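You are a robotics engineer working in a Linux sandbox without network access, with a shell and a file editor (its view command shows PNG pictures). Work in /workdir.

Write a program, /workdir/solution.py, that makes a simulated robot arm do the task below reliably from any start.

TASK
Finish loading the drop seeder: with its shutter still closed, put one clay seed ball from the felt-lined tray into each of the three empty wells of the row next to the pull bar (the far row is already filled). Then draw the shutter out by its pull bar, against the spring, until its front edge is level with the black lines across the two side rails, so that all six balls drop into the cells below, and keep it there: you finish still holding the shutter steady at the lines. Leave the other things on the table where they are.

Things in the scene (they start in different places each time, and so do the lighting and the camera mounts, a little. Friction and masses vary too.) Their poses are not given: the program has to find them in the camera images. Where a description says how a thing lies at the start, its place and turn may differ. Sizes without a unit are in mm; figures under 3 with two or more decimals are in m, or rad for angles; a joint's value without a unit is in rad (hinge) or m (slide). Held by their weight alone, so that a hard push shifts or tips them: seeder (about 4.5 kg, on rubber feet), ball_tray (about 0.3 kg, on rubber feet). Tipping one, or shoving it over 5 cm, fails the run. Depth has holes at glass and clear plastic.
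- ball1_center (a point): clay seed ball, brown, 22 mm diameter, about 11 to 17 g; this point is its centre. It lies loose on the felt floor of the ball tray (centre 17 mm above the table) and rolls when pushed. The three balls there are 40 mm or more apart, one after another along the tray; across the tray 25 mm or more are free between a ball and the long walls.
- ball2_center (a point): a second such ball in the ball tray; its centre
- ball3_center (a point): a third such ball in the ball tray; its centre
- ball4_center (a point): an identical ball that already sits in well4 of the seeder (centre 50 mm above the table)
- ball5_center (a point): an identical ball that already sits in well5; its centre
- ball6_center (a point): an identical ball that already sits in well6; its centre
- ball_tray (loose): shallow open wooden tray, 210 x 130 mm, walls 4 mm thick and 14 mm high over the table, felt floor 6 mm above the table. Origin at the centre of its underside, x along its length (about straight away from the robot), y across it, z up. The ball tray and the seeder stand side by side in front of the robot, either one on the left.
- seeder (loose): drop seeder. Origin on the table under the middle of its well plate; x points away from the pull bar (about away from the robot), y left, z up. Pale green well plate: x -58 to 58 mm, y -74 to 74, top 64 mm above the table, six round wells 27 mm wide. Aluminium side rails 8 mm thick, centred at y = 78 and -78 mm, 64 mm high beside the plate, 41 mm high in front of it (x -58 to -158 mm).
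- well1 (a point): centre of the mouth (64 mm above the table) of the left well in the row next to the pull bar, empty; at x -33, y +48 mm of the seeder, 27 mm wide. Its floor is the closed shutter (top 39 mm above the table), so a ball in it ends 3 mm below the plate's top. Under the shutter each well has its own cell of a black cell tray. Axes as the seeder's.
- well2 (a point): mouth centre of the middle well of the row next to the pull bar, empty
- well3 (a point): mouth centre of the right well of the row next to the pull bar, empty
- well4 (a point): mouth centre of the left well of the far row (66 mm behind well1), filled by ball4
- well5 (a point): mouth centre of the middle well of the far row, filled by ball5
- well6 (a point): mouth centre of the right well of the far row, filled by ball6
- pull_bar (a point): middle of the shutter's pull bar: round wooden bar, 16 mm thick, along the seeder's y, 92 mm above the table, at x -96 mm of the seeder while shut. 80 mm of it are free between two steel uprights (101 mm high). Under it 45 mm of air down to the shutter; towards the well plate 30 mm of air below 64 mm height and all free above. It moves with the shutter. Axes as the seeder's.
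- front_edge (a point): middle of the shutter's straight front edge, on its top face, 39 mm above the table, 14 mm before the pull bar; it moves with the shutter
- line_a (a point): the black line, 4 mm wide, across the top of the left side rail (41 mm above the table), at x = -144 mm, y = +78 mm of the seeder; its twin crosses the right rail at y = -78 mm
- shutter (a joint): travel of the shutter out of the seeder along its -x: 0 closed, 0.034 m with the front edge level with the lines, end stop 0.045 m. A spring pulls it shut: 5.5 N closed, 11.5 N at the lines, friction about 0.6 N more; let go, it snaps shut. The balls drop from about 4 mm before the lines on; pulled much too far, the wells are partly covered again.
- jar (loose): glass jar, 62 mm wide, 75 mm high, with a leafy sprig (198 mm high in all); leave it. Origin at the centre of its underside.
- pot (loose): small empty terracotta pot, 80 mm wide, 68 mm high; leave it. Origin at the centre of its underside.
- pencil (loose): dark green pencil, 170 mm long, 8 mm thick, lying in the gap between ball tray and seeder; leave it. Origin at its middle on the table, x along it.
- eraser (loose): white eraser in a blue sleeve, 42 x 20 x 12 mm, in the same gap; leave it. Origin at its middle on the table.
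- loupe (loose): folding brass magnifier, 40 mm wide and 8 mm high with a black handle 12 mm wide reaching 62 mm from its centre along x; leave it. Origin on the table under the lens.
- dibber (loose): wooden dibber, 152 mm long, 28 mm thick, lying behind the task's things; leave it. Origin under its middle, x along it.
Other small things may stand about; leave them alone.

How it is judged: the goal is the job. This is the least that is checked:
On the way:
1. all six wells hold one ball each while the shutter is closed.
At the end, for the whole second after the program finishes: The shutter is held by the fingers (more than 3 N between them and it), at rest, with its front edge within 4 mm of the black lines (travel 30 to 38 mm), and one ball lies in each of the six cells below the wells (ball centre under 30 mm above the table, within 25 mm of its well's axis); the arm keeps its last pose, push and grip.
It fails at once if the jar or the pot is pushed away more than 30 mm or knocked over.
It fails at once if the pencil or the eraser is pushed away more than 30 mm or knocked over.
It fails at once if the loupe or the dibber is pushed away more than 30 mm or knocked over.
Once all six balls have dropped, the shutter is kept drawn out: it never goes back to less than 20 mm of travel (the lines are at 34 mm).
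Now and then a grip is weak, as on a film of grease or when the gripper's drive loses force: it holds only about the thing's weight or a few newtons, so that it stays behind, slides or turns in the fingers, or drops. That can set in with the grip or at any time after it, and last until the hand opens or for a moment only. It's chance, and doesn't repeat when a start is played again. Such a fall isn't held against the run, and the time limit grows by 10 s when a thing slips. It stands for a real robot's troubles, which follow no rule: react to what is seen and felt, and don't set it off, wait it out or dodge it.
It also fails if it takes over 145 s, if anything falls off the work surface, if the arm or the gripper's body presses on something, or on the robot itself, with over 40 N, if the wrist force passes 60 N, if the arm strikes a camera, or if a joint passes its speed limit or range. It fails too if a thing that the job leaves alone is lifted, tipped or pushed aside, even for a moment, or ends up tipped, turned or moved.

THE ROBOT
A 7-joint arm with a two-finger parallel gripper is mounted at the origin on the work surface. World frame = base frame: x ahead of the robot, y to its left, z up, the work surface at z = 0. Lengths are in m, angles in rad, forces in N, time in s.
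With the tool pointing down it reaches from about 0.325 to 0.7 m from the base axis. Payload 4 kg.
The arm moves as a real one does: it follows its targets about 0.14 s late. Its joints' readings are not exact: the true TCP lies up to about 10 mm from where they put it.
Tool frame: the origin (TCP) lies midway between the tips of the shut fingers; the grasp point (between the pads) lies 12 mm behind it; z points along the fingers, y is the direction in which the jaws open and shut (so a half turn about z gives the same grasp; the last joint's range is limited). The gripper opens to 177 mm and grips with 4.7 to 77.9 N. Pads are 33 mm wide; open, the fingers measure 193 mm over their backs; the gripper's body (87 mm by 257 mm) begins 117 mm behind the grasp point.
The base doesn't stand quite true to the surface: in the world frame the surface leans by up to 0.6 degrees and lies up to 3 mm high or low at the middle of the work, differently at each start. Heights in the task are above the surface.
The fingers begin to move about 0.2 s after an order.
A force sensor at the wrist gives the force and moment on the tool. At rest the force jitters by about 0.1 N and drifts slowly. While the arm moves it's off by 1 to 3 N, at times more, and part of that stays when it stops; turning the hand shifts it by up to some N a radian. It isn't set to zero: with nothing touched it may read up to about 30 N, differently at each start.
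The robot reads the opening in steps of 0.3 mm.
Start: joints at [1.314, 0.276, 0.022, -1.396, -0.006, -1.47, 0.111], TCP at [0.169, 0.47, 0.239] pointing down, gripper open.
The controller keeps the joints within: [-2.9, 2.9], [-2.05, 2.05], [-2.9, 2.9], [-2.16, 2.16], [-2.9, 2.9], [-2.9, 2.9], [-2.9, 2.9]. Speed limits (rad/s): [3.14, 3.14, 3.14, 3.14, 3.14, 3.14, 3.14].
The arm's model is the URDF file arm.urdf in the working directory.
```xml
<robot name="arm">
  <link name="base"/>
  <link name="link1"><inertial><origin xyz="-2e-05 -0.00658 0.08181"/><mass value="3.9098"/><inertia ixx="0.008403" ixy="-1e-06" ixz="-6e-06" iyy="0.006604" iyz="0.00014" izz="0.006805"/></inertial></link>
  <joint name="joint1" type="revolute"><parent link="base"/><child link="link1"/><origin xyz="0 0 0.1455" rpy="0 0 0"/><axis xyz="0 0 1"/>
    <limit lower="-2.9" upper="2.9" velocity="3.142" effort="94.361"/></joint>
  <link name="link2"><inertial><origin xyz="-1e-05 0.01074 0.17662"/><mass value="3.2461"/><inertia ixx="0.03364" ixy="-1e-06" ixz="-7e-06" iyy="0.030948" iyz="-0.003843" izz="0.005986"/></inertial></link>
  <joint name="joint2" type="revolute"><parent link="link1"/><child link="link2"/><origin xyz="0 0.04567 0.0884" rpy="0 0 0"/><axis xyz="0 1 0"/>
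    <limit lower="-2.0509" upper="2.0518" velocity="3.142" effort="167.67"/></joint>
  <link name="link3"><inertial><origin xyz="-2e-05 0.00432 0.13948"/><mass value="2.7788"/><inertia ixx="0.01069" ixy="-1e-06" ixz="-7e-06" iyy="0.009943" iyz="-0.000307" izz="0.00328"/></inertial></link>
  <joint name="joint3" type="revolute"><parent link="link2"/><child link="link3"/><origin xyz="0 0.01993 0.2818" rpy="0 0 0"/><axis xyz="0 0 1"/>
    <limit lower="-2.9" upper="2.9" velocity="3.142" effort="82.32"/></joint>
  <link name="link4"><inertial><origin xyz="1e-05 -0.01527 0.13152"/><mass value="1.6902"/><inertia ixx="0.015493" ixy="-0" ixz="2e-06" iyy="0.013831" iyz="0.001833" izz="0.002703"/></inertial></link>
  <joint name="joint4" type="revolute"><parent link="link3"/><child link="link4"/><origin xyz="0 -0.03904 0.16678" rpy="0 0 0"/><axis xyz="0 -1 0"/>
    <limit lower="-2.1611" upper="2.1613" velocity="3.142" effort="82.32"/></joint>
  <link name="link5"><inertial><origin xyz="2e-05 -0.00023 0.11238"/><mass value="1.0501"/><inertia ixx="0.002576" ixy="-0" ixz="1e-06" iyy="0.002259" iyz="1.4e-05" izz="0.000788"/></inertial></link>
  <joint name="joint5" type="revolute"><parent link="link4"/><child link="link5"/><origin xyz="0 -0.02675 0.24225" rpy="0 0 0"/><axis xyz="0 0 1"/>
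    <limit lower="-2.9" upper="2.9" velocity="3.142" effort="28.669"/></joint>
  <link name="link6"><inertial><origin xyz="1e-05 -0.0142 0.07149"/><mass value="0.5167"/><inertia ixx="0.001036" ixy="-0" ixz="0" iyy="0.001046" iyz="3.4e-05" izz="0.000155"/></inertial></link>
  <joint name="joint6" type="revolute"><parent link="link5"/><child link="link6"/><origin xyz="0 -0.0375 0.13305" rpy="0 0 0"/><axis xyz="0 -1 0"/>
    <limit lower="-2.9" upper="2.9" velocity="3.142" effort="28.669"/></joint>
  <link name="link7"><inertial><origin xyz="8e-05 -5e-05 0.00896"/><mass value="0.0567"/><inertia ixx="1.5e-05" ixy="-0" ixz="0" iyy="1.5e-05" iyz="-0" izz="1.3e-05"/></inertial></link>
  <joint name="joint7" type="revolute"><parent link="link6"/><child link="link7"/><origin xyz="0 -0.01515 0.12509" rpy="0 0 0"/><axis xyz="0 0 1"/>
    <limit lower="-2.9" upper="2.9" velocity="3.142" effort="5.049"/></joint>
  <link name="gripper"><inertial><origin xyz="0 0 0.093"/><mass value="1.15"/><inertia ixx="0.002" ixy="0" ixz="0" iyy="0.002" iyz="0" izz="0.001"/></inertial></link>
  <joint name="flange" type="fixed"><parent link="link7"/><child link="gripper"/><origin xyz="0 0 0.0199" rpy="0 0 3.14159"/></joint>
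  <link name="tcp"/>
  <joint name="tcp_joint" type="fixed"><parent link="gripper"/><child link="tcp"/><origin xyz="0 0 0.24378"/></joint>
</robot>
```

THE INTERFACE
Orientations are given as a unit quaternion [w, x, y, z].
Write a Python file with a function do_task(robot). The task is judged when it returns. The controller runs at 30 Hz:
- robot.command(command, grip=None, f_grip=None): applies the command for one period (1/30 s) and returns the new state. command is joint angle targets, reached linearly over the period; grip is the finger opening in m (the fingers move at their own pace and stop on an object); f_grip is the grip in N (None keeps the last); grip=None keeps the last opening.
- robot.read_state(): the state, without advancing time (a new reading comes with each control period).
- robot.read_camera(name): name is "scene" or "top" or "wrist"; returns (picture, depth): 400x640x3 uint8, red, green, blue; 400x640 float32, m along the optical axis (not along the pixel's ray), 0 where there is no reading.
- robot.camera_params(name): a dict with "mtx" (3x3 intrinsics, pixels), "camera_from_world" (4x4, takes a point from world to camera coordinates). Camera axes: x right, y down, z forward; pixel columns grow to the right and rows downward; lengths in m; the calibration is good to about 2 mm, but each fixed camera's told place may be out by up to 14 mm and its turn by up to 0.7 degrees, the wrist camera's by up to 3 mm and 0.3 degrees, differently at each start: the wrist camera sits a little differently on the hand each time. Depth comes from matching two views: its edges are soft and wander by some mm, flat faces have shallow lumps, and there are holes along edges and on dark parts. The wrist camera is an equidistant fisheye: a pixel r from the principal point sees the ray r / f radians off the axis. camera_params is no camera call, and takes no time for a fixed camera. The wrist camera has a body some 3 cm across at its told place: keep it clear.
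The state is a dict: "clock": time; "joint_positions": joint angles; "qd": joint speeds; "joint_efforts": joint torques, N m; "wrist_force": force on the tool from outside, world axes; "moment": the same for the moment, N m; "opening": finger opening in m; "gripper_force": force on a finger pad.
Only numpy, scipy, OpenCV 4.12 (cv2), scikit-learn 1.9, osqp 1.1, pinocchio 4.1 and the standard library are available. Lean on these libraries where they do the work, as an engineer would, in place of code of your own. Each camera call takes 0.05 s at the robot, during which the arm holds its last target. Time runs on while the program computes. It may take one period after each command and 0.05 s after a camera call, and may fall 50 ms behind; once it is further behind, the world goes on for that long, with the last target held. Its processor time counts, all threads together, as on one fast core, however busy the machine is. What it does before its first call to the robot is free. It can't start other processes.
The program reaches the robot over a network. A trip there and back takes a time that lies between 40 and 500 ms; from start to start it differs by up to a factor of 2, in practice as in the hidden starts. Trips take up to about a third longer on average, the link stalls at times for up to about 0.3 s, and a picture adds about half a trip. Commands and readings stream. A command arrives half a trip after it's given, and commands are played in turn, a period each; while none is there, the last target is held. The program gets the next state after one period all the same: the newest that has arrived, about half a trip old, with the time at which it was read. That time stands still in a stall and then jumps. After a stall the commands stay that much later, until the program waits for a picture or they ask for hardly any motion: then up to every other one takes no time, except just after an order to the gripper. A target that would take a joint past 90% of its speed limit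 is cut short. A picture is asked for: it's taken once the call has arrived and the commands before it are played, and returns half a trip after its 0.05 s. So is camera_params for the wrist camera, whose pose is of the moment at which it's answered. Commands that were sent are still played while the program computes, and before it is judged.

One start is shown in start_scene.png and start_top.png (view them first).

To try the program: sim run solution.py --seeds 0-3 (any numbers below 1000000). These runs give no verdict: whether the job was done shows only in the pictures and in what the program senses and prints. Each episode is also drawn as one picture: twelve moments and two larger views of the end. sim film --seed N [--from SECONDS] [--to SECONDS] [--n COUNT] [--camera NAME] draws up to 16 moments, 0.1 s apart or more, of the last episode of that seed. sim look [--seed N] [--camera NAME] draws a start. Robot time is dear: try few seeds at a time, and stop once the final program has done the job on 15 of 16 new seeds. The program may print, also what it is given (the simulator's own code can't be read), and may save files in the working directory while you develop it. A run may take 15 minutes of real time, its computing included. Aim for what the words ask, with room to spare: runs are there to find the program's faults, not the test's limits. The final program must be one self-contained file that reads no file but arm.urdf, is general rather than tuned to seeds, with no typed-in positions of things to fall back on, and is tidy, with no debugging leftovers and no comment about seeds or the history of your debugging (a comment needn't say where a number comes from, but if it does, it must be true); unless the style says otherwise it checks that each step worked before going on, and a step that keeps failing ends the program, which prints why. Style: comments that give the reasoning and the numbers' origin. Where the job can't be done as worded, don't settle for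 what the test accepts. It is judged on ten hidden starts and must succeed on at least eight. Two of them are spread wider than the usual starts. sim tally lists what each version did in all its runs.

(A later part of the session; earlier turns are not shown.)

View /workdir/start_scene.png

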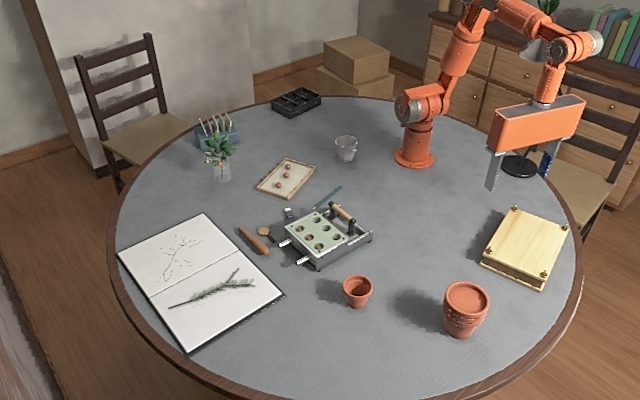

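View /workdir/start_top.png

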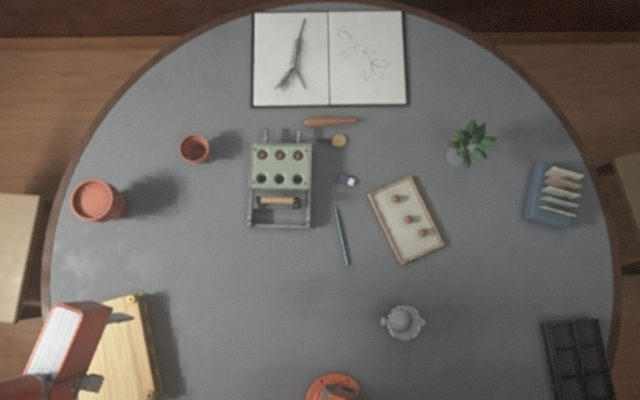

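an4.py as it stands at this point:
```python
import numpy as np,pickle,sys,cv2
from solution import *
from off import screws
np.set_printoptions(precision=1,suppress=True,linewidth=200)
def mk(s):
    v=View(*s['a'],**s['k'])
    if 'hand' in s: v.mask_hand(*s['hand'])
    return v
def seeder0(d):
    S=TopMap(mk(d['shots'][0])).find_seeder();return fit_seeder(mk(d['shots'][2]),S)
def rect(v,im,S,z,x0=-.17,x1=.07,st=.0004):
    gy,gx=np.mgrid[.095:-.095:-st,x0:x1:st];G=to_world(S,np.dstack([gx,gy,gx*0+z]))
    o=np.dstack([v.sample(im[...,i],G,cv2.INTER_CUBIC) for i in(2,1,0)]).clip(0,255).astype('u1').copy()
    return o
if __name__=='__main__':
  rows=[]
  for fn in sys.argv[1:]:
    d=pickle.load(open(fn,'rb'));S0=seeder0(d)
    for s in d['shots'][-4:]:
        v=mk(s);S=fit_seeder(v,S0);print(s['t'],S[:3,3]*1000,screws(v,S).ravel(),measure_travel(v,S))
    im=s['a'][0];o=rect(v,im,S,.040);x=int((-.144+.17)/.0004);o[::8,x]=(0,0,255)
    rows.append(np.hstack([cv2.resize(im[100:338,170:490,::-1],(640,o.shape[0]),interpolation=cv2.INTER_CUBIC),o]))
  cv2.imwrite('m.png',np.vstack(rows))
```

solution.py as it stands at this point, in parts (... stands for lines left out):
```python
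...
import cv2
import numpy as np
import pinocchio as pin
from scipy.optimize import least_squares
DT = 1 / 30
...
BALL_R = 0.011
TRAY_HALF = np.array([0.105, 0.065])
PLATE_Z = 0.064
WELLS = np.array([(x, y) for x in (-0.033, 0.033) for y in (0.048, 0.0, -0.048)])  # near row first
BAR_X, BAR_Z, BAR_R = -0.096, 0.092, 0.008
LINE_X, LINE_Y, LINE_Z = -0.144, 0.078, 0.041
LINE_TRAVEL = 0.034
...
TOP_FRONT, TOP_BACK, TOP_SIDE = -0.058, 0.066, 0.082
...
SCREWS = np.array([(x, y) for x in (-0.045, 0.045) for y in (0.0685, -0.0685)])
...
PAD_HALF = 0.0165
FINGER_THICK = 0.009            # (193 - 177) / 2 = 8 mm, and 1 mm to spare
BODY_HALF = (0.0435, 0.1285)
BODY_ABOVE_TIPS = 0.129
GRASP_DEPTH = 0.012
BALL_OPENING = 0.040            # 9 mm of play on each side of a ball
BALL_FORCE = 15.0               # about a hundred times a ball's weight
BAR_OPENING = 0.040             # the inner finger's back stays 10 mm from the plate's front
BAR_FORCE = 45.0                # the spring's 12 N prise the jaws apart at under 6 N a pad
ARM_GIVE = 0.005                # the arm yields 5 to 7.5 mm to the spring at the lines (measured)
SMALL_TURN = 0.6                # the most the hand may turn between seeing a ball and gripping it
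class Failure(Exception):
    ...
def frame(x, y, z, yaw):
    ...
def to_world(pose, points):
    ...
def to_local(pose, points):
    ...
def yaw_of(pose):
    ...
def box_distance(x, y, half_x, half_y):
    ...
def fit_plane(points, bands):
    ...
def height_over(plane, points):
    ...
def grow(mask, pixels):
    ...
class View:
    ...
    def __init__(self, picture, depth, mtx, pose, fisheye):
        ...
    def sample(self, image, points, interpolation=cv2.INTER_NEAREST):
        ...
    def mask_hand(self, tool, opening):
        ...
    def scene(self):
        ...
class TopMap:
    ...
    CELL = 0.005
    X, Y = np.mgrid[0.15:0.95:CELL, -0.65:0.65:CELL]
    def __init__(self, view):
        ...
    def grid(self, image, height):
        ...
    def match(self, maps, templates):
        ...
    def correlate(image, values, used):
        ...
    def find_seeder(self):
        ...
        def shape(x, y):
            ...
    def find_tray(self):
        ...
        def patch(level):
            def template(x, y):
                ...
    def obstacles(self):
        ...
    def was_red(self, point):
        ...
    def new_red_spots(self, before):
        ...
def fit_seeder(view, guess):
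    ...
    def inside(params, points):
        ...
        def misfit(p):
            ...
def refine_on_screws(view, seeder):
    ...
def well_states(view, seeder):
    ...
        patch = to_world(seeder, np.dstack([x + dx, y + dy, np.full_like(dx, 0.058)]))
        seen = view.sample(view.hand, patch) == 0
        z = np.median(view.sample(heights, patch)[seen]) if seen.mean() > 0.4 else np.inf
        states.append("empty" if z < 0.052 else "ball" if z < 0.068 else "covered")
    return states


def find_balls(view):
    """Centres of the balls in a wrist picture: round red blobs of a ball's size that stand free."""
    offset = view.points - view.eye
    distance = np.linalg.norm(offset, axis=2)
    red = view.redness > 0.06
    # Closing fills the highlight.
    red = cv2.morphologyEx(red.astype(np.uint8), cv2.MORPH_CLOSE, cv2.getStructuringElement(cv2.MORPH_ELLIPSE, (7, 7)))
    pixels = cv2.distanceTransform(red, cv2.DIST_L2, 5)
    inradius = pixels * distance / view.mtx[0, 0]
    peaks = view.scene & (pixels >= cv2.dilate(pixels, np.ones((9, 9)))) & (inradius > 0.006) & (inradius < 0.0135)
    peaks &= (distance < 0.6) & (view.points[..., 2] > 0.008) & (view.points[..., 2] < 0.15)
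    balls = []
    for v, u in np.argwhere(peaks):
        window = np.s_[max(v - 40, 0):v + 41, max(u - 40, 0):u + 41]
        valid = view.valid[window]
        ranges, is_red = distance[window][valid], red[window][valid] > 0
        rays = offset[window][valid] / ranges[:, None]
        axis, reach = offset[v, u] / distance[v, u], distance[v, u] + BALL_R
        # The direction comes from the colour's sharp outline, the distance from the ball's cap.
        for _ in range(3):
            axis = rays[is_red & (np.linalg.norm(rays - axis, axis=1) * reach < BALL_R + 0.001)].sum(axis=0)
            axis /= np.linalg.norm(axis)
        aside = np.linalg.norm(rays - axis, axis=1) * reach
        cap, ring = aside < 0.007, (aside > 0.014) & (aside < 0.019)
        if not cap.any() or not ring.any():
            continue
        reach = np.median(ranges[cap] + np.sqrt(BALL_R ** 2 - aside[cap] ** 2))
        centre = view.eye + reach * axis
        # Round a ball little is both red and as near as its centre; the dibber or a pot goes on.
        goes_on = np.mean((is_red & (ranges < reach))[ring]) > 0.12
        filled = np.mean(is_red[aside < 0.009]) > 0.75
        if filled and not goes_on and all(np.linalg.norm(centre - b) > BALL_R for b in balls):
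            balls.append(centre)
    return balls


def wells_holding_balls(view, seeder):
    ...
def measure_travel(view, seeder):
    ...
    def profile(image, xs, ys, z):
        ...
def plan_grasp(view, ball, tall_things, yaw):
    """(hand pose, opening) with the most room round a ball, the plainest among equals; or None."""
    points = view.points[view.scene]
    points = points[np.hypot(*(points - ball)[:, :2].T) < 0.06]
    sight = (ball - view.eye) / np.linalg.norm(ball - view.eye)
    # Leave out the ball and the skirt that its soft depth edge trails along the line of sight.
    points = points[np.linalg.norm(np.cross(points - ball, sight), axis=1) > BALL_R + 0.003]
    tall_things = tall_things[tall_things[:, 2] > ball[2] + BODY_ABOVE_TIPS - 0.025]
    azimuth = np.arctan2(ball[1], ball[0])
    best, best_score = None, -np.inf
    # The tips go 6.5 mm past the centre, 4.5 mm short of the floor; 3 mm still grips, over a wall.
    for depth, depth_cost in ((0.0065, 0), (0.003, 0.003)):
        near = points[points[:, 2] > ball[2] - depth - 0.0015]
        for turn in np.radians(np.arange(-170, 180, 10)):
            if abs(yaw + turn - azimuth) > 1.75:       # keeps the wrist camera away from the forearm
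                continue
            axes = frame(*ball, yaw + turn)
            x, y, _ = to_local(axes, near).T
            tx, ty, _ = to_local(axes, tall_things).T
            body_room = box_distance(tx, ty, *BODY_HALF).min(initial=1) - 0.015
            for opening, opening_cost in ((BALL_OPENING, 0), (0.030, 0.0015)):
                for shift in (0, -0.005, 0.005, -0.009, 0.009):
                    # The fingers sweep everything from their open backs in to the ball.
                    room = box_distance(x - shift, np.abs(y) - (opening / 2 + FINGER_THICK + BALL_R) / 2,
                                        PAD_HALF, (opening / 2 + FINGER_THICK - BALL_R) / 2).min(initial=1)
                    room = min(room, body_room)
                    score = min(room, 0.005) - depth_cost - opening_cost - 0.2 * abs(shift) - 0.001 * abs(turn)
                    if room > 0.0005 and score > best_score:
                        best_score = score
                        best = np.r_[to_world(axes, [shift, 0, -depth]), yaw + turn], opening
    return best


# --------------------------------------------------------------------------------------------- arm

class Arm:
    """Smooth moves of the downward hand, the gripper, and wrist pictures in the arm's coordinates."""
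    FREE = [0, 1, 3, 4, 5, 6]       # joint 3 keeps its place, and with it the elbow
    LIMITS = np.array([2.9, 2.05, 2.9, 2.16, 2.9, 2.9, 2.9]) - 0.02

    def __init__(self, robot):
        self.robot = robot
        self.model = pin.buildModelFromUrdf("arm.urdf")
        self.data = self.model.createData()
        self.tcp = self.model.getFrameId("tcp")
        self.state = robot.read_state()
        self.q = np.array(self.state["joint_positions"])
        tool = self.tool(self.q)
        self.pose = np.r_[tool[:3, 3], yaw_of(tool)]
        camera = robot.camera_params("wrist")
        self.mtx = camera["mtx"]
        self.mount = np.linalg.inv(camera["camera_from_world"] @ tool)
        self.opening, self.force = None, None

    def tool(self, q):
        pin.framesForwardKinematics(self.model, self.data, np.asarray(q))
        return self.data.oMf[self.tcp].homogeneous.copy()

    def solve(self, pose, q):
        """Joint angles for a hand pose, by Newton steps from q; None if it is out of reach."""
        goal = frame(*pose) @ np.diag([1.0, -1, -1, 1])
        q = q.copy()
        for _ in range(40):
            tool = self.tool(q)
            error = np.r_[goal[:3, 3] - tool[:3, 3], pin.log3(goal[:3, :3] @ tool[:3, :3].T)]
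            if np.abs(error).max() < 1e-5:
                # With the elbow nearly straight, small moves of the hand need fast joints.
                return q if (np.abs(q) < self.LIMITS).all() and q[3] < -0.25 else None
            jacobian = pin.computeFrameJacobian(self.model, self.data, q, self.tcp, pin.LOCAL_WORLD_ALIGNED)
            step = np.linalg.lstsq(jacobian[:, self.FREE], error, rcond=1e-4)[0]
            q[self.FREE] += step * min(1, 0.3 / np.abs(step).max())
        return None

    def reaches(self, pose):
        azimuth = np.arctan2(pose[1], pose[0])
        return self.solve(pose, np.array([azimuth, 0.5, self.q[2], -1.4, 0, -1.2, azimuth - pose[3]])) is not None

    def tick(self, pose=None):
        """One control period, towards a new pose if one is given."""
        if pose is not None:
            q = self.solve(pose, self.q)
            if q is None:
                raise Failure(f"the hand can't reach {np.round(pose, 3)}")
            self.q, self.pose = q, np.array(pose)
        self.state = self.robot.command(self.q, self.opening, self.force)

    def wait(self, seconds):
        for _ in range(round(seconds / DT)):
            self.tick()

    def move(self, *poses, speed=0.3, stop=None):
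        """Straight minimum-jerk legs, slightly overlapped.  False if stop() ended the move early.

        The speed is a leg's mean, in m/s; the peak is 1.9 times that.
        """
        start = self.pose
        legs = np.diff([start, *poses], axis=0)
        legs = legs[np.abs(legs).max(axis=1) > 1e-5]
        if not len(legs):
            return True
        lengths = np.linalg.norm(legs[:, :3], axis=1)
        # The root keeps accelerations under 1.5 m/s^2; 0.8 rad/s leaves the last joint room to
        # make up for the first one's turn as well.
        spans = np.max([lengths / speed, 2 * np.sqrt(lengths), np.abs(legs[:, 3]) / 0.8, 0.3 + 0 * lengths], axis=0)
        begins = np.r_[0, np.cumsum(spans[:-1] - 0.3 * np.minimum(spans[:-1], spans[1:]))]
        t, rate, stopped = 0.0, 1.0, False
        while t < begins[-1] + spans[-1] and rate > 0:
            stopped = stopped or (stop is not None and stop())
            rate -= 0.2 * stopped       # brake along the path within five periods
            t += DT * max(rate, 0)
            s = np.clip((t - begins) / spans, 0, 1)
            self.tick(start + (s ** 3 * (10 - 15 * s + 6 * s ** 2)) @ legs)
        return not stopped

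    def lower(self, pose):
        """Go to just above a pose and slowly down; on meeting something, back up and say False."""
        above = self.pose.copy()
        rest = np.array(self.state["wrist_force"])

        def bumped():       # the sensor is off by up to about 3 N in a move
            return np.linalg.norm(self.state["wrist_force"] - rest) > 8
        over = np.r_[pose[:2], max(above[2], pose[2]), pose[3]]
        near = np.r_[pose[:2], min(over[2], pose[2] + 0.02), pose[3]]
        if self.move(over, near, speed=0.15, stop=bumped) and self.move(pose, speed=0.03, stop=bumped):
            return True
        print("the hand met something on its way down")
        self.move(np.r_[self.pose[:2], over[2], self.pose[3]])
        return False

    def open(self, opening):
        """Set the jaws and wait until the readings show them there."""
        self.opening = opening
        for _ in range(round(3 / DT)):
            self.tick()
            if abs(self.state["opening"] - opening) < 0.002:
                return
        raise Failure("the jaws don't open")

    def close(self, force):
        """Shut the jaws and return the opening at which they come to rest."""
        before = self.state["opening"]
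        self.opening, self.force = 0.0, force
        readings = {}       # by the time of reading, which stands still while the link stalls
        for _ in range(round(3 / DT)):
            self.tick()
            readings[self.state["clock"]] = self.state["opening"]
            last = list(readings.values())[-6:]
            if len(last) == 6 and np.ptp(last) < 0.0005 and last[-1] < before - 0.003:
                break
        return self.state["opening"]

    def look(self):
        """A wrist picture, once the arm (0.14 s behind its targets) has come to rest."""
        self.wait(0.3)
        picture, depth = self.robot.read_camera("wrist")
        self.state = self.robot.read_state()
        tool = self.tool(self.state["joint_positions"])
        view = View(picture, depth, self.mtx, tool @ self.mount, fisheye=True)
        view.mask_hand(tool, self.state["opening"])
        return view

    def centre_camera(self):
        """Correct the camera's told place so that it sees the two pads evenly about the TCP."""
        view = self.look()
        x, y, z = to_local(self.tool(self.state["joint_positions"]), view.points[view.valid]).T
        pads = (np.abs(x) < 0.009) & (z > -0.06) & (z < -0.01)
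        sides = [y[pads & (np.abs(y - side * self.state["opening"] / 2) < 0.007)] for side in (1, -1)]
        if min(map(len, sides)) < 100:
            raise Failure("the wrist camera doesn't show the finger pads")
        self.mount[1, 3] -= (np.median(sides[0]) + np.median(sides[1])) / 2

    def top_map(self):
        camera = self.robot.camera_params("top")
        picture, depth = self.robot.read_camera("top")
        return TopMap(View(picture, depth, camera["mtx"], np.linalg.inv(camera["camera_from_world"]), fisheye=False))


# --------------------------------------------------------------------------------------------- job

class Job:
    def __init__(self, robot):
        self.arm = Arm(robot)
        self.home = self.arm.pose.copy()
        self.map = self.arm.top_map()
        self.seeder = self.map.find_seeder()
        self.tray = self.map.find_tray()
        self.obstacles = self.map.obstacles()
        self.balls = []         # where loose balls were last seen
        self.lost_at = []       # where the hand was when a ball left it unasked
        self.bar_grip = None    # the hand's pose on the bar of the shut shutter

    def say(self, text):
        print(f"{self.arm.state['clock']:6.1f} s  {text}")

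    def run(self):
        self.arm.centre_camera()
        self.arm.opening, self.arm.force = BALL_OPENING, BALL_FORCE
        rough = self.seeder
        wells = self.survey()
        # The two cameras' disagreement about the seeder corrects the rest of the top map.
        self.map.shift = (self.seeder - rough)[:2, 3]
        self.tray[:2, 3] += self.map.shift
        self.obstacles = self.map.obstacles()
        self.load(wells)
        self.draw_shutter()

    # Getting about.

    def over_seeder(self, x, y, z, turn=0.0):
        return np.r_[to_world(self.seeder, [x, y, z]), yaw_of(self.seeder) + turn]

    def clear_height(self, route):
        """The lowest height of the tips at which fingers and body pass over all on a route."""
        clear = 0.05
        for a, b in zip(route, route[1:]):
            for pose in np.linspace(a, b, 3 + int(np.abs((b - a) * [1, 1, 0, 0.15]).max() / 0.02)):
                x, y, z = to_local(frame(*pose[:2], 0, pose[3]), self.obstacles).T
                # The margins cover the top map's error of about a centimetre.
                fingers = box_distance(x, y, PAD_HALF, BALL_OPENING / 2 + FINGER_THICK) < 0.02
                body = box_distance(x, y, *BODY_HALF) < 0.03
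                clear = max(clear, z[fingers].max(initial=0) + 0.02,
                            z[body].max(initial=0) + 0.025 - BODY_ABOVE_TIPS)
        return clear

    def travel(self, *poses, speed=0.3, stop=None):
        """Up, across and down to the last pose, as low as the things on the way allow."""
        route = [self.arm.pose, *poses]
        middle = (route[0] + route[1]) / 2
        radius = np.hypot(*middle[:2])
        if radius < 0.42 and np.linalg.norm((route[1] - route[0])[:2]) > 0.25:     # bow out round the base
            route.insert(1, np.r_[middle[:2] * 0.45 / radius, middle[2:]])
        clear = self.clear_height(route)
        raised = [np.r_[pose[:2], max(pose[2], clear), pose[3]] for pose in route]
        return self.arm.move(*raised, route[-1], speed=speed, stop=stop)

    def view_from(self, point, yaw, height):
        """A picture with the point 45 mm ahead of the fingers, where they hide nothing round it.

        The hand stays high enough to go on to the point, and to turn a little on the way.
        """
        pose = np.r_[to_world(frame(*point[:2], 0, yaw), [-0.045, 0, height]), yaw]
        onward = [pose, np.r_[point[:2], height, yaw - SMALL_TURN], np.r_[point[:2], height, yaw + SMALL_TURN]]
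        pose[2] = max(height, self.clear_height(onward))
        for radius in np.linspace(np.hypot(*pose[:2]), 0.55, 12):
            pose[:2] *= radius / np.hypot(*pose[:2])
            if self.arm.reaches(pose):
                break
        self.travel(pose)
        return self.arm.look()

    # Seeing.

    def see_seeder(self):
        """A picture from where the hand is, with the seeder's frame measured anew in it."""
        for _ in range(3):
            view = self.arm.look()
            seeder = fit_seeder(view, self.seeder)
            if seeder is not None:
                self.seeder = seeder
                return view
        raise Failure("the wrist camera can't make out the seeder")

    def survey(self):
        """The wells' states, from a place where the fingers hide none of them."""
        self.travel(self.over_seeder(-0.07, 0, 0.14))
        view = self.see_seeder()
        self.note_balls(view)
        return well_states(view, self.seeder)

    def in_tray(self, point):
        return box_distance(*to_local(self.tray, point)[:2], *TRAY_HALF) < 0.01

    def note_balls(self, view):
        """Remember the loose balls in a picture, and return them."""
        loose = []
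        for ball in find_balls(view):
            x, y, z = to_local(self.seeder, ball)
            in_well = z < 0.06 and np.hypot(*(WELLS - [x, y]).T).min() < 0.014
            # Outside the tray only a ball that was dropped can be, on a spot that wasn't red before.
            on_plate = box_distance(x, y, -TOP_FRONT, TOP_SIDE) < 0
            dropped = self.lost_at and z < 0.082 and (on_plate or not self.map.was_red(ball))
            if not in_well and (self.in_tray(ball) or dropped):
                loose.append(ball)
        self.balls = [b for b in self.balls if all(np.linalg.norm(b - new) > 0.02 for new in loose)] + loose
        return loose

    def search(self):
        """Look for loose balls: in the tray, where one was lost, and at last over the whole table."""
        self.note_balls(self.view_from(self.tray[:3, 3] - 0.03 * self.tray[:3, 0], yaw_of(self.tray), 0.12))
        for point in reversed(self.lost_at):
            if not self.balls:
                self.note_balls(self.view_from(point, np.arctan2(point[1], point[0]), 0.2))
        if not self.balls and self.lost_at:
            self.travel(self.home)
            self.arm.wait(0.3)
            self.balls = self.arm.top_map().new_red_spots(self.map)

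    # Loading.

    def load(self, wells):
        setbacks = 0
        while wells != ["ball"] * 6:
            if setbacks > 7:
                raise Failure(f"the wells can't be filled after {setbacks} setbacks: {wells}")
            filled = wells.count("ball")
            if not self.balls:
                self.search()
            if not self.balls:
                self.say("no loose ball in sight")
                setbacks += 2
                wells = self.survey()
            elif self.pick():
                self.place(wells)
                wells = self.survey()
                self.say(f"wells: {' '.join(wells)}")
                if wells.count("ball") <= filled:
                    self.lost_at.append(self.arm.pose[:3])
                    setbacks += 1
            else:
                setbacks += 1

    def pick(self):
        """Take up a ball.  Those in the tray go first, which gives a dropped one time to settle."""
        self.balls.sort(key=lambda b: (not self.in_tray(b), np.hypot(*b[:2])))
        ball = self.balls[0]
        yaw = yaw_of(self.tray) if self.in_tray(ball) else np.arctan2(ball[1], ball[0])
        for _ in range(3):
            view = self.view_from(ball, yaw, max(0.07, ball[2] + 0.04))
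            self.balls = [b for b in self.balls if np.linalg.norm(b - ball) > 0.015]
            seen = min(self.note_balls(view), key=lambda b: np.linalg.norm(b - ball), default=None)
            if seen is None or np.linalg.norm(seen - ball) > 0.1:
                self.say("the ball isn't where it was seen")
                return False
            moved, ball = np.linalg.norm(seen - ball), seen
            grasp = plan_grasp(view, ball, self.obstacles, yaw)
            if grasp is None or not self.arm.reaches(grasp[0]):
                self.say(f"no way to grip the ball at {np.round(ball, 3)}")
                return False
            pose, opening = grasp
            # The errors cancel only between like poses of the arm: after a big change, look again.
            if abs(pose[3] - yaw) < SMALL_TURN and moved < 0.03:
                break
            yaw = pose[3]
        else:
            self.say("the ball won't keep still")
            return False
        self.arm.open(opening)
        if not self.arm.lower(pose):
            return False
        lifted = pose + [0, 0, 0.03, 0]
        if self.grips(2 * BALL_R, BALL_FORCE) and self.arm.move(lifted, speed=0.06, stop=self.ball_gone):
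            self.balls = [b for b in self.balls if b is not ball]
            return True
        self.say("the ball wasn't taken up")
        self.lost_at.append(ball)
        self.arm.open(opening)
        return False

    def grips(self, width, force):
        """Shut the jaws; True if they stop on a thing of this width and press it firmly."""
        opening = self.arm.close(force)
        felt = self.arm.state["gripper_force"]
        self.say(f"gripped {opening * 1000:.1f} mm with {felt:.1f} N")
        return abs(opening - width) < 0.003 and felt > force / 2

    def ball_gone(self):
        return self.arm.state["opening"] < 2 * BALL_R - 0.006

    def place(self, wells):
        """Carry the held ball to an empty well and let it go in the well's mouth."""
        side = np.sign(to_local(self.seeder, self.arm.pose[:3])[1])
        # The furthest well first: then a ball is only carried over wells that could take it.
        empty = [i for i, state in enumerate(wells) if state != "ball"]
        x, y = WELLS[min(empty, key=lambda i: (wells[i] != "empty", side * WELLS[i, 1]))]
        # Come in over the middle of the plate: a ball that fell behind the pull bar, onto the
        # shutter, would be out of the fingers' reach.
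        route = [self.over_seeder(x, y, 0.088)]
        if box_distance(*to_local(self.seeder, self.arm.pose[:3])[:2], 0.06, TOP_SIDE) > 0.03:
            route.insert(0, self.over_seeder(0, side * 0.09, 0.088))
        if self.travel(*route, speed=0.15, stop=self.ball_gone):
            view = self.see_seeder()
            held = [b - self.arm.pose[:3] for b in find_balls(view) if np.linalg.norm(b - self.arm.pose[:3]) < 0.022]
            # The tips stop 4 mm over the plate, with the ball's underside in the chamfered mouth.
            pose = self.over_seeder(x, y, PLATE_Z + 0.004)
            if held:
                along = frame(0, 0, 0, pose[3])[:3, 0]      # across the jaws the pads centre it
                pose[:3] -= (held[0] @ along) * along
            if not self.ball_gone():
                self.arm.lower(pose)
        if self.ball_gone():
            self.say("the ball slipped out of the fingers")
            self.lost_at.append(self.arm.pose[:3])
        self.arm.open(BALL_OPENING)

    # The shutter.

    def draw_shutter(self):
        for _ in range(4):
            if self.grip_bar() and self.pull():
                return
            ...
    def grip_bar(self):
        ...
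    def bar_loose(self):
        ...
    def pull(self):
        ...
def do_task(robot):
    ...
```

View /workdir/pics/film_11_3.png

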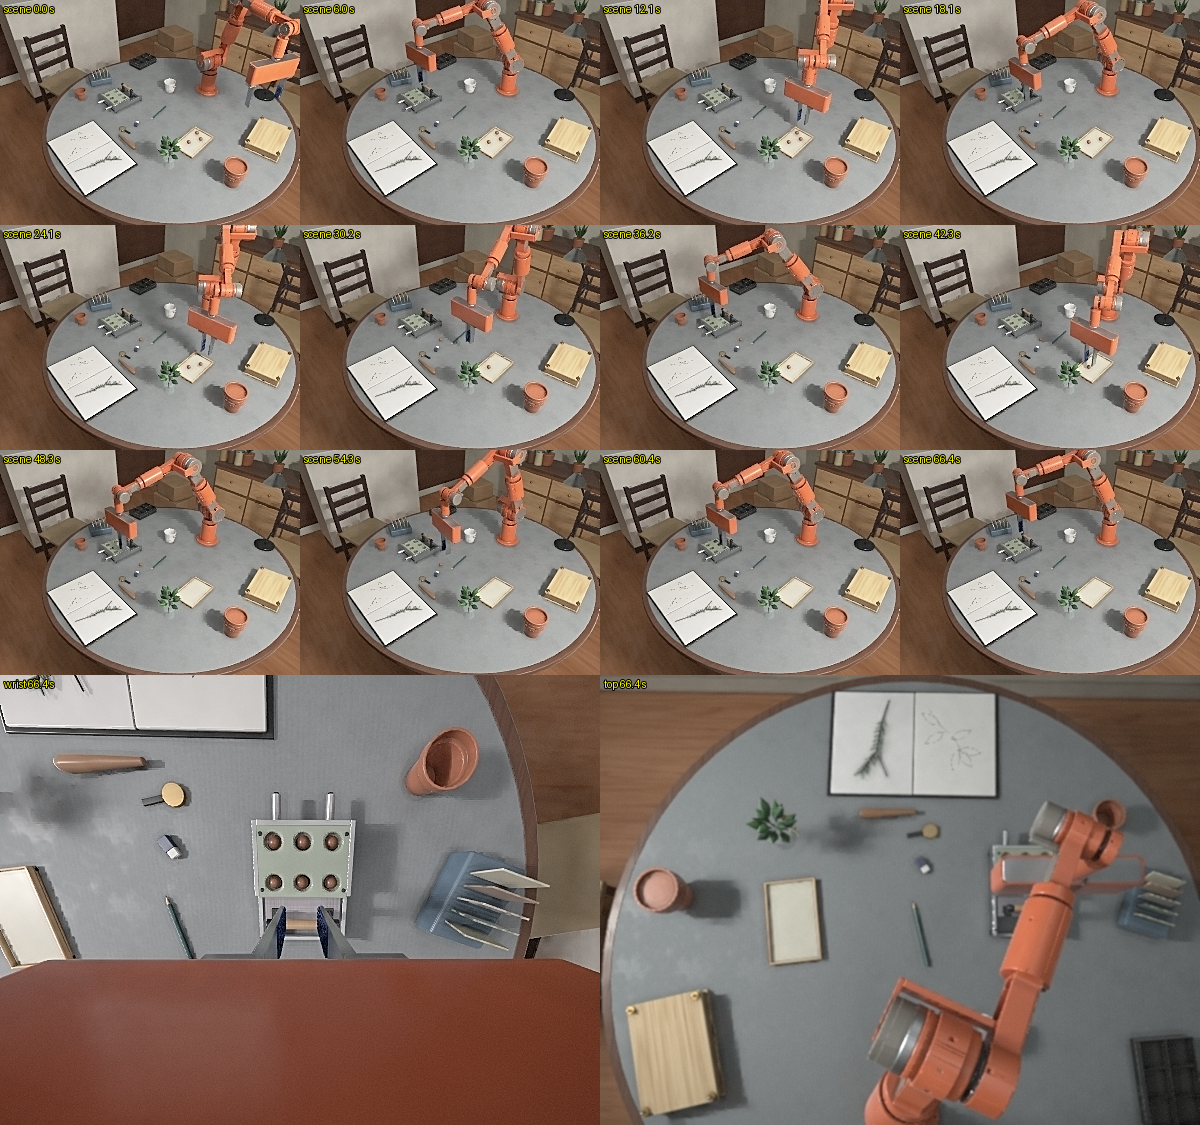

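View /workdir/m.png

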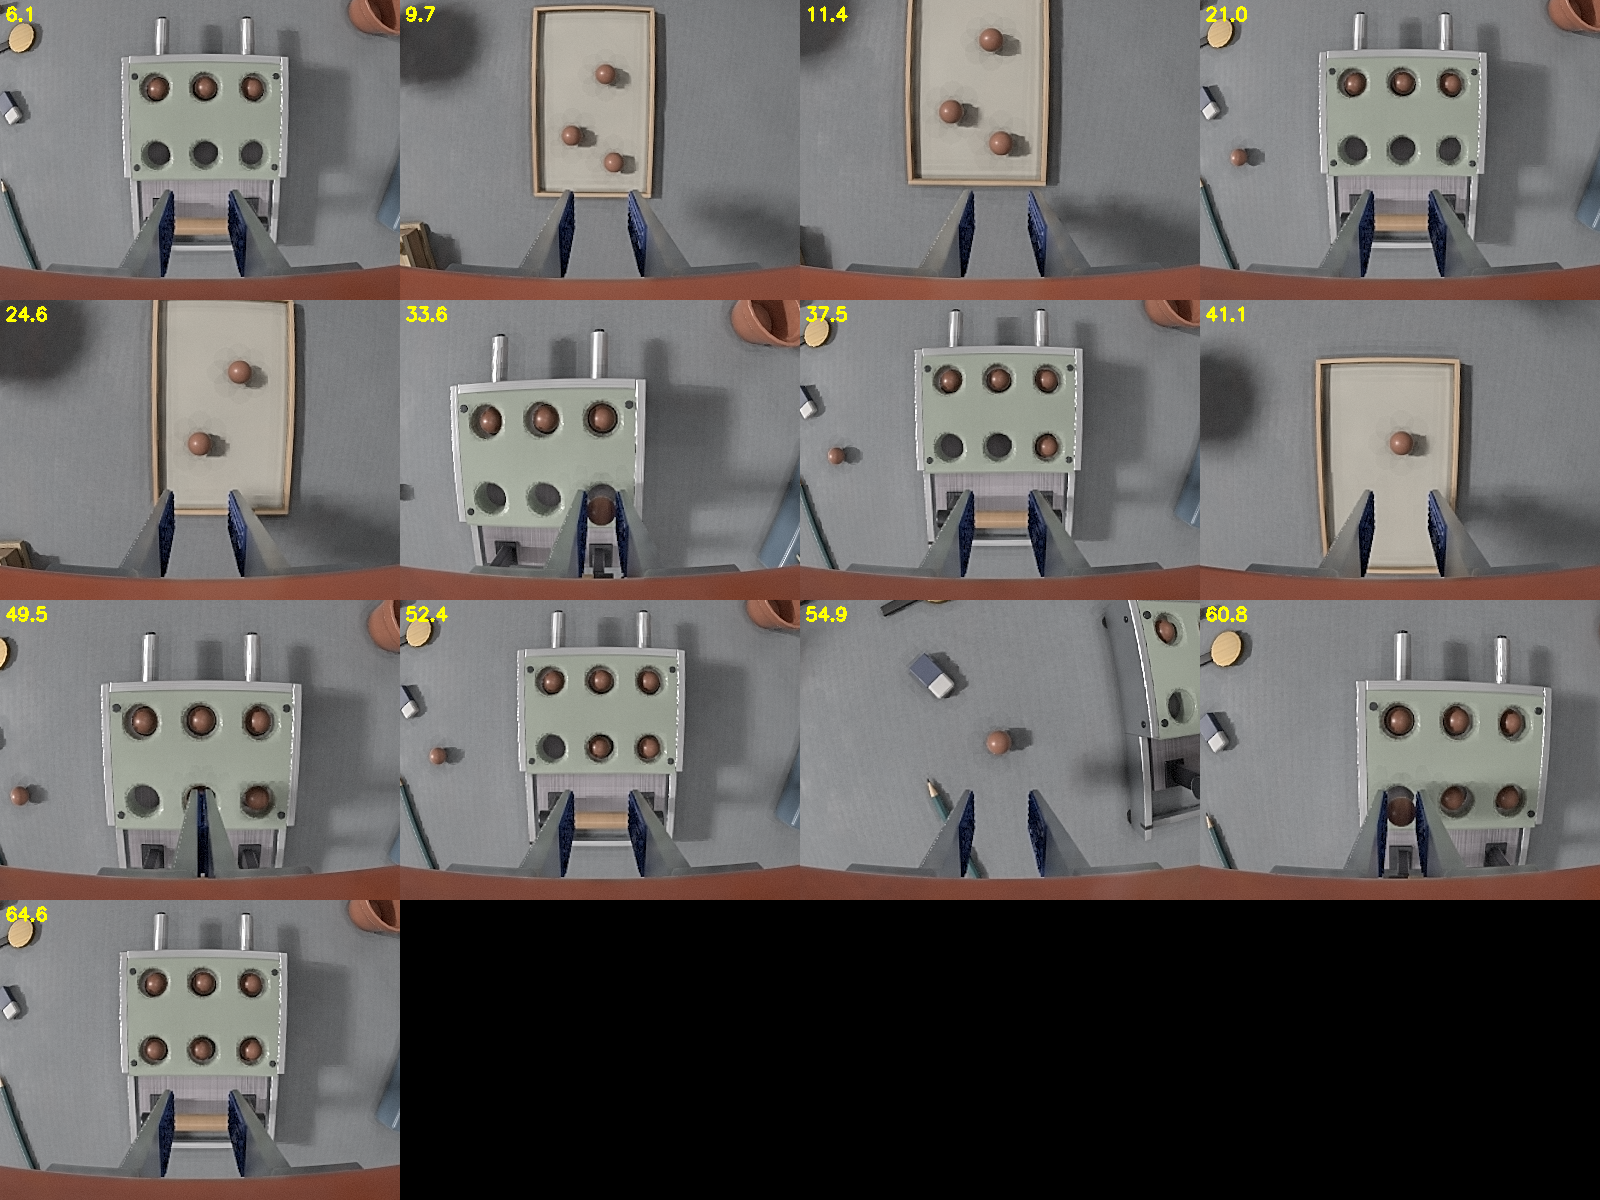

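```bash
cd /workdir; cat > an8.py <<'E'
from an4 import *
import glob
ims=[]
for fn in sorted(glob.glob('data/r_*')):
    d=pickle.load(open(fn,'rb'))
    for s in d['shots'][2:]:
        if 'hand' in s and abs(s['hand'][1]-.021)<.002:
            v=mk(s);T=s['hand'][0];S=fit_seeder(v,seeder0(d))
            print(fn,s['t'],[to_local(T,b)*1000 for b in find_balls(v) if np.linalg.norm(b-T[:3,3])<.022],v.redness[226,320].round(3),to_local(S,T[:3,3])*1000)
for fn,t in(('data/r_06413.pkl',54.9),('data/r_01978.pkl',24.1),('data/r_15524.pkl',42.7)):
    d=pickle.load(open(fn,'rb'));s=min(d['shots'],key=lambda s:abs(s['t']-t));v=mk(s)
    pl=fit_plane(v.points[v.scene&(abs(v.points[...,2])<.02)],(.005,.003,.002));h=height_over(pl,v.points)
    zz=cv2.applyColorMap(np.clip(h/.012*255,0,255).astype('u1'),cv2.COLORMAP_TURBO);zz[(h<.003)]=60;zz[~v.valid]=255
    ims.append(np.hstack([s['a'][0][...,::-1],zz])[:320])
cv2.imwrite('m.png',np.vstack(ims))
E
python3 an8.py
```

View /workdir/m.png

```text
data/r_01978.pkl 20.0083 [array([ 0.4,  0.3, -5.6])] 0.057 [-34.8 -49.3  88.1]
data/r_01978.pkl 47.5167 [array([ 0.1,  0.1, -6.8])] 0.071 [-31.4  49.9  87.9]
data/r_06413.pkl 33.5667 [array([ 0.7, -0.2, -7.5])] 0.134 [-32.8 -47.2  88.1]
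data/r_06413.pkl 60.7917 [array([ 0.2, -0.3, -8.1])] 0.13 [-31.4  47.4  87.3]
data/r_06954.pkl 16.9 [array([ 0.7, -0.2, -7.2])] 0.13 [-33.   48.2  87.9]
data/r_06954.pkl 31.05 [array([ 1.3, -0.1, -7.7])] 0.123 [-32.6  -0.5  88. ]
data/r_06954.pkl 45.0583 [array([ 1.1, -0.4, -7.7])] 0.122 [-33.8 -46.2  87.4]
data/r_15524.pkl 25.2333 [] 0.061 [-33.7  47.3  87.5]
data/r_15524.pkl 47.9833 [] 0.069 [-33.8 -47.8  88. ]
```

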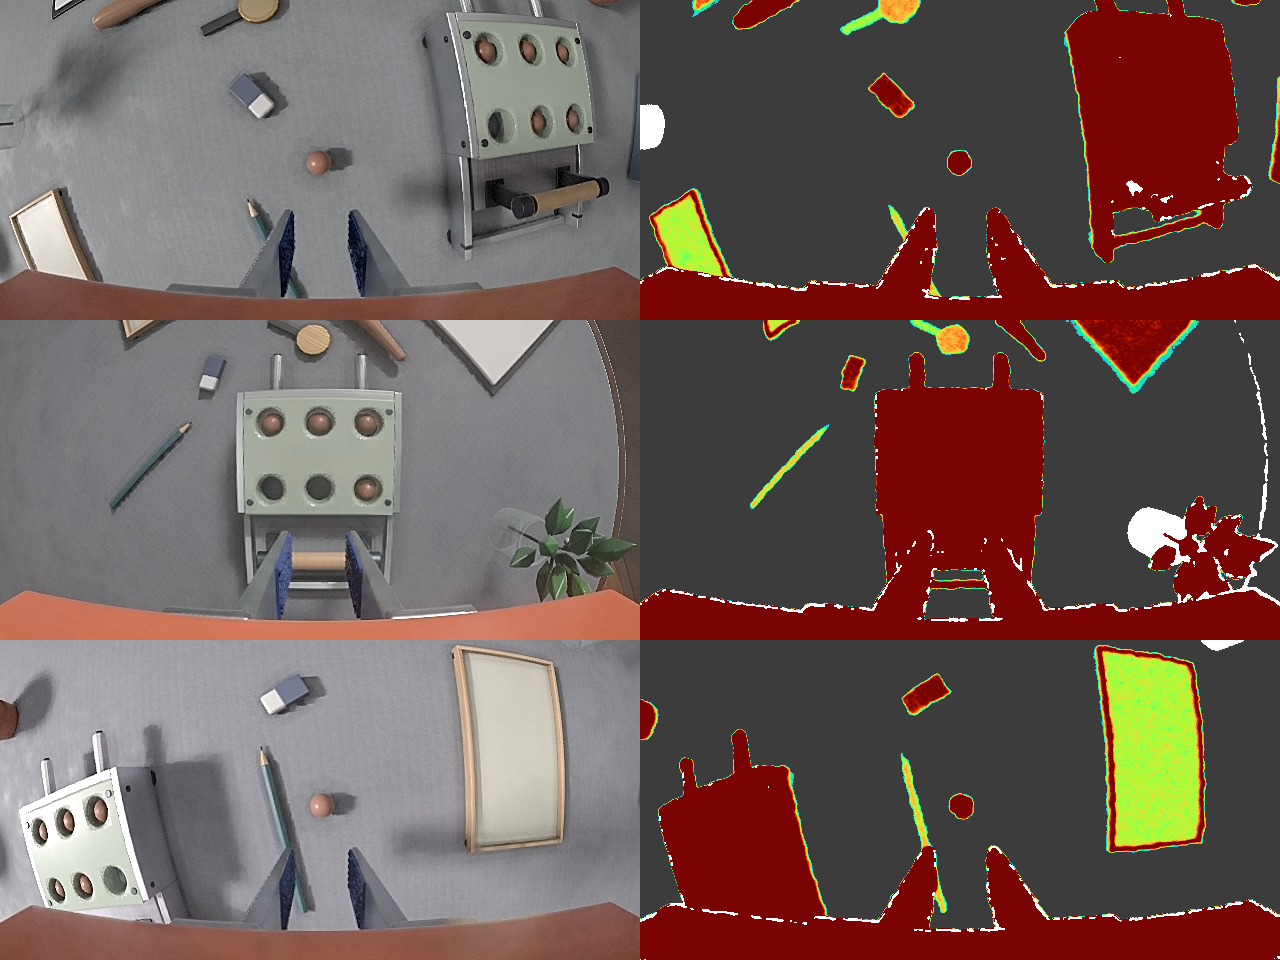

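```bash
cd /workdir; cat > ed3.py <<'E'
s=open('solution.py').read()
def rep(a,b):
    global s
    assert s.count(a)==1,(s.count(a),a)
    s=s.replace(a,b)
def between(a,b,new):
    global s
    i=s.index(a);j=s.index(b,i);s=s[:i]+new+s[j:]
rep('''def find_balls(view):
    """Centres of the balls in a wrist picture: round red blobs of a ball's size that stand free."""
''','''def find_balls(view):
    """Centres of the balls in a wrist picture.

    The first threshold parts a ball from the tray's wood; the second finds one that glare has paled.
    """
    balls = []
    for threshold in (0.06, 0.038):
        for centre in round_blobs(view, view.redness > threshold):
            if all(np.linalg.norm(centre - ball) > BALL_R for ball in balls):
                balls.append(centre)
    return balls


def round_blobs(view, red):
    """Yield the centres of the blobs in a mask that have a ball's size and stand free."""
''')
rep('''    red = view.redness > 0.06
''','')
rep('''    red = cv2.morphologyEx(red.astype(np.uint8), cv2.MORPH_CLOSE, cv2.getStructuringElement(cv2.MORPH_ELLIPSE, (7, 7)))
''','''    highlight = cv2.getStructuringElement(cv2.MORPH_ELLIPSE, (7, 7))
    red = cv2.morphologyEx(red.astype(np.uint8), cv2.MORPH_CLOSE, highlight)
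''')
rep('''    # Closing fills the highlight.
''','')
rep('''    balls = []
    for v, u in''','''    for v, u in''')
rep('''        if filled and not goes_on and all(np.linalg.norm(centre - b) > BALL_R for b in balls):
            balls.append(centre)
    return balls
''','''        # Depth must show a dome too, which a flat thing of a ball's colour doesn't.
        domed = np.median(ranges[ring]) > reach - 0.004
        if filled and domed and not goes_on:
            yield centre
''')
rep('''        if min(map(len, sides)) < 100:
            raise Failure("the wrist camera doesn't show the finger pads")
        self.mount[1, 3] -= (np.median(sides[0]) + np.median(sides[1])) / 2
''','''        if min(map(len, sides)) > 100:      # else the told place, at most 3 mm out, has to do
            self.mount[1, 3] -= (np.median(sides[0]) + np.median(sides[1])) / 2
''')
between('    def load(self','    def grips(self','''    def load(self, wells):
        setbacks = 0
        while wells != ["ball"] * 6:
            if setbacks > 7:
                raise Failure(f"the wells can't be filled after {setbacks} setbacks: {' '.join(wells)}")
            if not self.balls:
                self.search()
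            if not self.balls:
                self.say("no loose ball in sight")
                setbacks += 2
                wells = self.survey()
                continue
            # After a setback, see the ball from another side.
            ahead = self.pick(turn=(0, 0.8, -0.8)[self.misses % 3])
            if ahead is None:
                self.misses += 1
                setbacks += 1
                continue
            self.misses = 0
            filled = wells.count("ball")
            self.place(wells, ahead)
            wells = self.survey()
            self.say(f"wells: {' '.join(wells)}")
            setbacks += wells.count("ball") <= filled

    def pick(self, turn):
        """Take up a ball and return how far ahead of the pads' middle it sits; None on a miss."""
        # Those in the tray go first, which gives a dropped one time to come to rest.
        ball = min(self.balls, key=lambda b: (not self.in_tray(b), np.hypot(*b[:2])))
        yaw = turn + (yaw_of(self.tray) if self.in_tray(ball) else np.arctan2(ball[1], ball[0]))
        for _ in range(3):
            view = self.view_from(ball, yaw, max(0.07, ball[2] + 0.04))
            self.balls = [b for b in self.balls if b is not ball]
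            seen = min(self.note_balls(view), key=lambda b: np.linalg.norm(b - ball), default=None)
            if seen is None or np.linalg.norm(seen - ball) > 0.1:
                self.say("the ball isn't where it was seen")
                return None
            moved, ball = np.linalg.norm(seen - ball), seen
            grasp = plan_grasp(view, ball, self.obstacles, yaw)
            if grasp is None or not self.arm.reaches(grasp[0]):
                self.say(f"no way to grip the ball at {np.round(ball, 3)}")
                return None
            pose, opening = grasp
            # The errors cancel only between like poses of the arm: after a big change, look again.
            if abs(pose[3] - yaw) < SMALL_TURN and moved < 0.03:
                break
            yaw = pose[3]
        else:
            self.say("the ball won't keep still")
            return None

        self.arm.open(opening)
        if not self.arm.lower(pose):
            return None
        self.handled.append(ball)
        lifted = pose + [0, 0, 0.03, 0]
        if self.grips(2 * BALL_R, BALL_FORCE) and self.arm.move(lifted, speed=0.06, stop=self.ball_gone):
            self.balls = [b for b in self.balls if b is not ball]
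            return to_local(frame(*pose), ball)[0]
        self.say("the ball wasn't taken up")
        self.arm.open(opening)
        return None

''')
between('    def place(self','    # The shutter.','''    def place(self, wells, ahead):
        """Carry the held ball to an empty well and let it go in the well's mouth."""
        here = to_local(self.seeder, self.arm.pose[:3])
        side = np.sign(here[1])
        # The furthest well first: then a ball is only carried over wells that could take it.
        free = [i for i, state in enumerate(wells) if state != "ball"]
        x, y = WELLS[min(free, key=lambda i: (wells[i] != "empty", side * WELLS[i, 1]))]
        # Come in over the middle of the plate: a ball that fell behind the pull bar, onto the
        # shutter, would be out of the fingers' reach.
        route = [self.over_seeder(x, y, 0.088)]
        if box_distance(here[0], here[1], -TOP_FRONT, TOP_SIDE) > 0.03:
            route.insert(0, self.over_seeder(0, side * 0.09, 0.088))
        self.travel(*route, speed=0.15, stop=self.ball_gone)
        for _ in range(2):
            if self.ball_gone():
                break
            view = self.see_seeder()
            for ball in to_local(frame(*self.arm.pose), np.reshape(find_balls(view), (-1, 3))):
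                if np.linalg.norm(ball) < 0.022:    # it may have slid; across the jaws the pads centre it
                    ahead = ball[0]
            # The tips stop 4 mm over the plate, with the ball's underside in the chamfered mouth.
            pose = self.over_seeder(x - ahead, y, PLATE_Z + 0.004)
            if not self.ball_gone() and self.arm.lower(pose):
                break
        if self.ball_gone():
            self.say("the ball slipped out of the fingers")
        self.handled.append(self.arm.pose[:3])
        self.arm.open(BALL_OPENING)

''')
rep('''        self.lost_at = []       # where the hand was when a ball left it unasked
''','''        self.handled = []       # where balls were gripped, let go or lost: a stray one is near there
        self.misses = 0         # failed tries in a row at taking up a ball
''')
rep("dropped = self.lost_at and","dropped = self.handled and")
between('    def search(self','    # Loading.','''    def search(self):
        """Look for loose balls: in the tray, along the last carry, and at last over the whole table."""
        self.note_balls(self.view_from(self.tray[:3, 3] - 0.03 * self.tray[:3, 0], yaw_of(self.tray), 0.12))
        if not self.balls and self.handled:
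            between = (self.tray[:3, 3] + self.seeder[:3, 3]) / 2
            self.note_balls(self.view_from(between - [0.05, 0, 0], 0.0, 0.2))
        if not self.balls and self.handled:
            self.travel(self.home)      # out of the top camera's way
            self.arm.wait(0.3)
            self.balls = self.arm.top_map().new_red_spots(self.map)

''')
rep('''        self.handled = []       # where balls were gripped, let go or lost: a stray one is near there
''','''        self.handled = False    # until a ball has been gripped, none can be outside the tray
''')
rep("        self.handled.append(ball)\n","        self.handled = True\n")
rep("        self.handled.append(self.arm.pose[:3])\n","")
rep("in the tray, along the last carry, and","in the tray, between it and the seeder, and")
open('solution.py','w').write(s)
E
python3 ed3.py; python3 an8.py; cat > an9.py <<'E'
from an4 import *
import glob
for fn in sorted(glob.glob('data/r_*')):
    d=pickle.load(open(fn,'rb'));S=seeder0(d);m=TopMap(mk(d['shots'][0]));m.shift=(S-m.find_seeder())[:2,3];Tr=m.find_tray();Tr[:2,3]+=m.shift
    print(fn,m.shift*1000)
    for s in d['shots'][2:]:
        if 'hand' not in s: continue
        v=mk(s);o=[]
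        for b in find_balls(v):
            x,y,z=to_local(S,b)
            if z<.06 and np.hypot(*(WELLS-[x,y]).T).min()<.014: continue
            if np.linalg.norm(b-s['hand'][0][:3,3])<.022: continue
            o.append('T' if box_distance(*to_local(Tr,b)[:2],*TRAY_HALF)<.01 else ((np.array([x,y,z])*1000).astype(int).tolist(),bool(m.was_red(b))))
        print('  ',s['t'],o)
E
python3 an9.py
```

```text
data/r_01978.pkl 20.0083 [] 0.057 [-34.8 -49.3  88.1]
data/r_01978.pkl 47.5167 [] 0.071 [-31.4  49.9  87.9]
data/r_06413.pkl 33.5667 [] 0.134 [-32.8 -47.2  88.1]
data/r_06413.pkl 60.7917 [] 0.13 [-31.4  47.4  87.3]
data/r_06954.pkl 16.9 [] 0.13 [-33.   48.2  87.9]
data/r_06954.pkl 31.05 [array([ 1.3, -0.1, -7.7])] 0.123 [-32.6  -0.5  88. ]
data/r_06954.pkl 45.0583 [] 0.122 [-33.8 -46.2  87.4]
data/r_15524.pkl 25.2333 [] 0.061 [-33.7  47.3  87.5]
data/r_15524.pkl 47.9833 [] 0.069 [-33.8 -47.8  88. ]
data/r_00750.pkl [-11.4  -4.4]
   4.75 ['T']
   7.8333 [([-488, 202, 51], True)]
   12.4917 [([-487, 199, 51], True), ([-122, 28, 89], False)]
   13.9083 [([-489, 199, 50], True), ([-126, 27, 89], False)]
data/r_01978.pkl [  5.6 -29.5]
   5.775 [([-97, 31, 89], True), ([-97, 8, 89], True), 'T']
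   8.4667 ['T', 'T', 'T']
   10.1083 ['T', 'T', 'T']
   12.8083 ['T', 'T', 'T']
   20.0083 ['T']
   24.0667 ['T']
   27.075 ['T', 'T']
   33.8333 ['T']
   37.925 [([-96, 11, 89], True), 'T']
   40.8917 ['T']
   47.5167 ['T']
   51.575 ['T']
   54.7 [([-90, -27, 89], False)]
   59.4333 [([-120, -24, 88], False)]
   60.9 [([135, -83, 10], True), 'T']
   62.3583 [([-127, -23, 88], False), ([135, -84, 11], True)]
data/r_06413.pkl [-5.  -3.7]
   6.1333 []
   9.7417 ['T', 'T', 'T', ([-307, 805, 56], False)]
   11.3833 ['T', 'T', 'T', ([-307, 807, 58], False)]
   20.975 [([168, 291, 11], True), ([-45, 205, 10], False)]
   24.625 ['T', ([-39, 204, 11], False), 'T']
   33.5667 [([168, 298, 13], True), ([-45, 204, 11], False)]
   37.4833 [([-43, 205, 11], False)]
   41.0833 ['T', ([-40, 206, 13], False), ([175, 277, 12], False)]
   49.5 [([169, 293, 12], True), ([-44, 205, 11], False)]
   52.4 [([-43, 204, 10], False)]
   54.9417 [([-43, 206, 11], False), ([-95, 21, 91], True), ([126, -212, 8], True)]
   60.7917 []
   64.625 []
data/r_06954.pkl [-11.1  -0.1]
   4.6583 []
   7.75 ['T', 'T', 'T', ([205, -874, 77], False)]
   9.15 ['T', 'T', 'T', ([207, -875, 79], False)]
   16.9 []
   20.4083 []
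   23.575 ['T', 'T']
   31.05 ['T']
   34.4917 []
   37.7417 ['T']
   45.0583 ['T']
   48.5083 [([-96, -10, 89], True)]
   51.4583 [([-476, 69, 53], True)]
   55.8167 [([-258, 164, 49], True), ([-119, 29, 89], False)]
   57.1083 [([-258, 164, 49], True)]
data/r_15524.pkl [ 4.2 -9.2]
   4.525 ['T', 'T', 'T']
   7.3833 [([246, -118, 5], True), 'T', 'T', 'T']
   15.3 ['T', 'T', ([-10, -247, 10], False), 'T']
   18.1333 ['T', 'T', ([-14, -246, 6], False)]
   25.2333 [([-9, -246, 10], False)]
   28.5417 ['T', ([-10, -247, 10], False)]
   31.2917 [([252, -235, 4], True), 'T']
   38.1417 [([-9, -246, 10], False)]
   40.45 [([-10, -246, 11], False)]
   42.7 [([-12, -246, 8], False)]
   47.9833 []
   51.6 []
```

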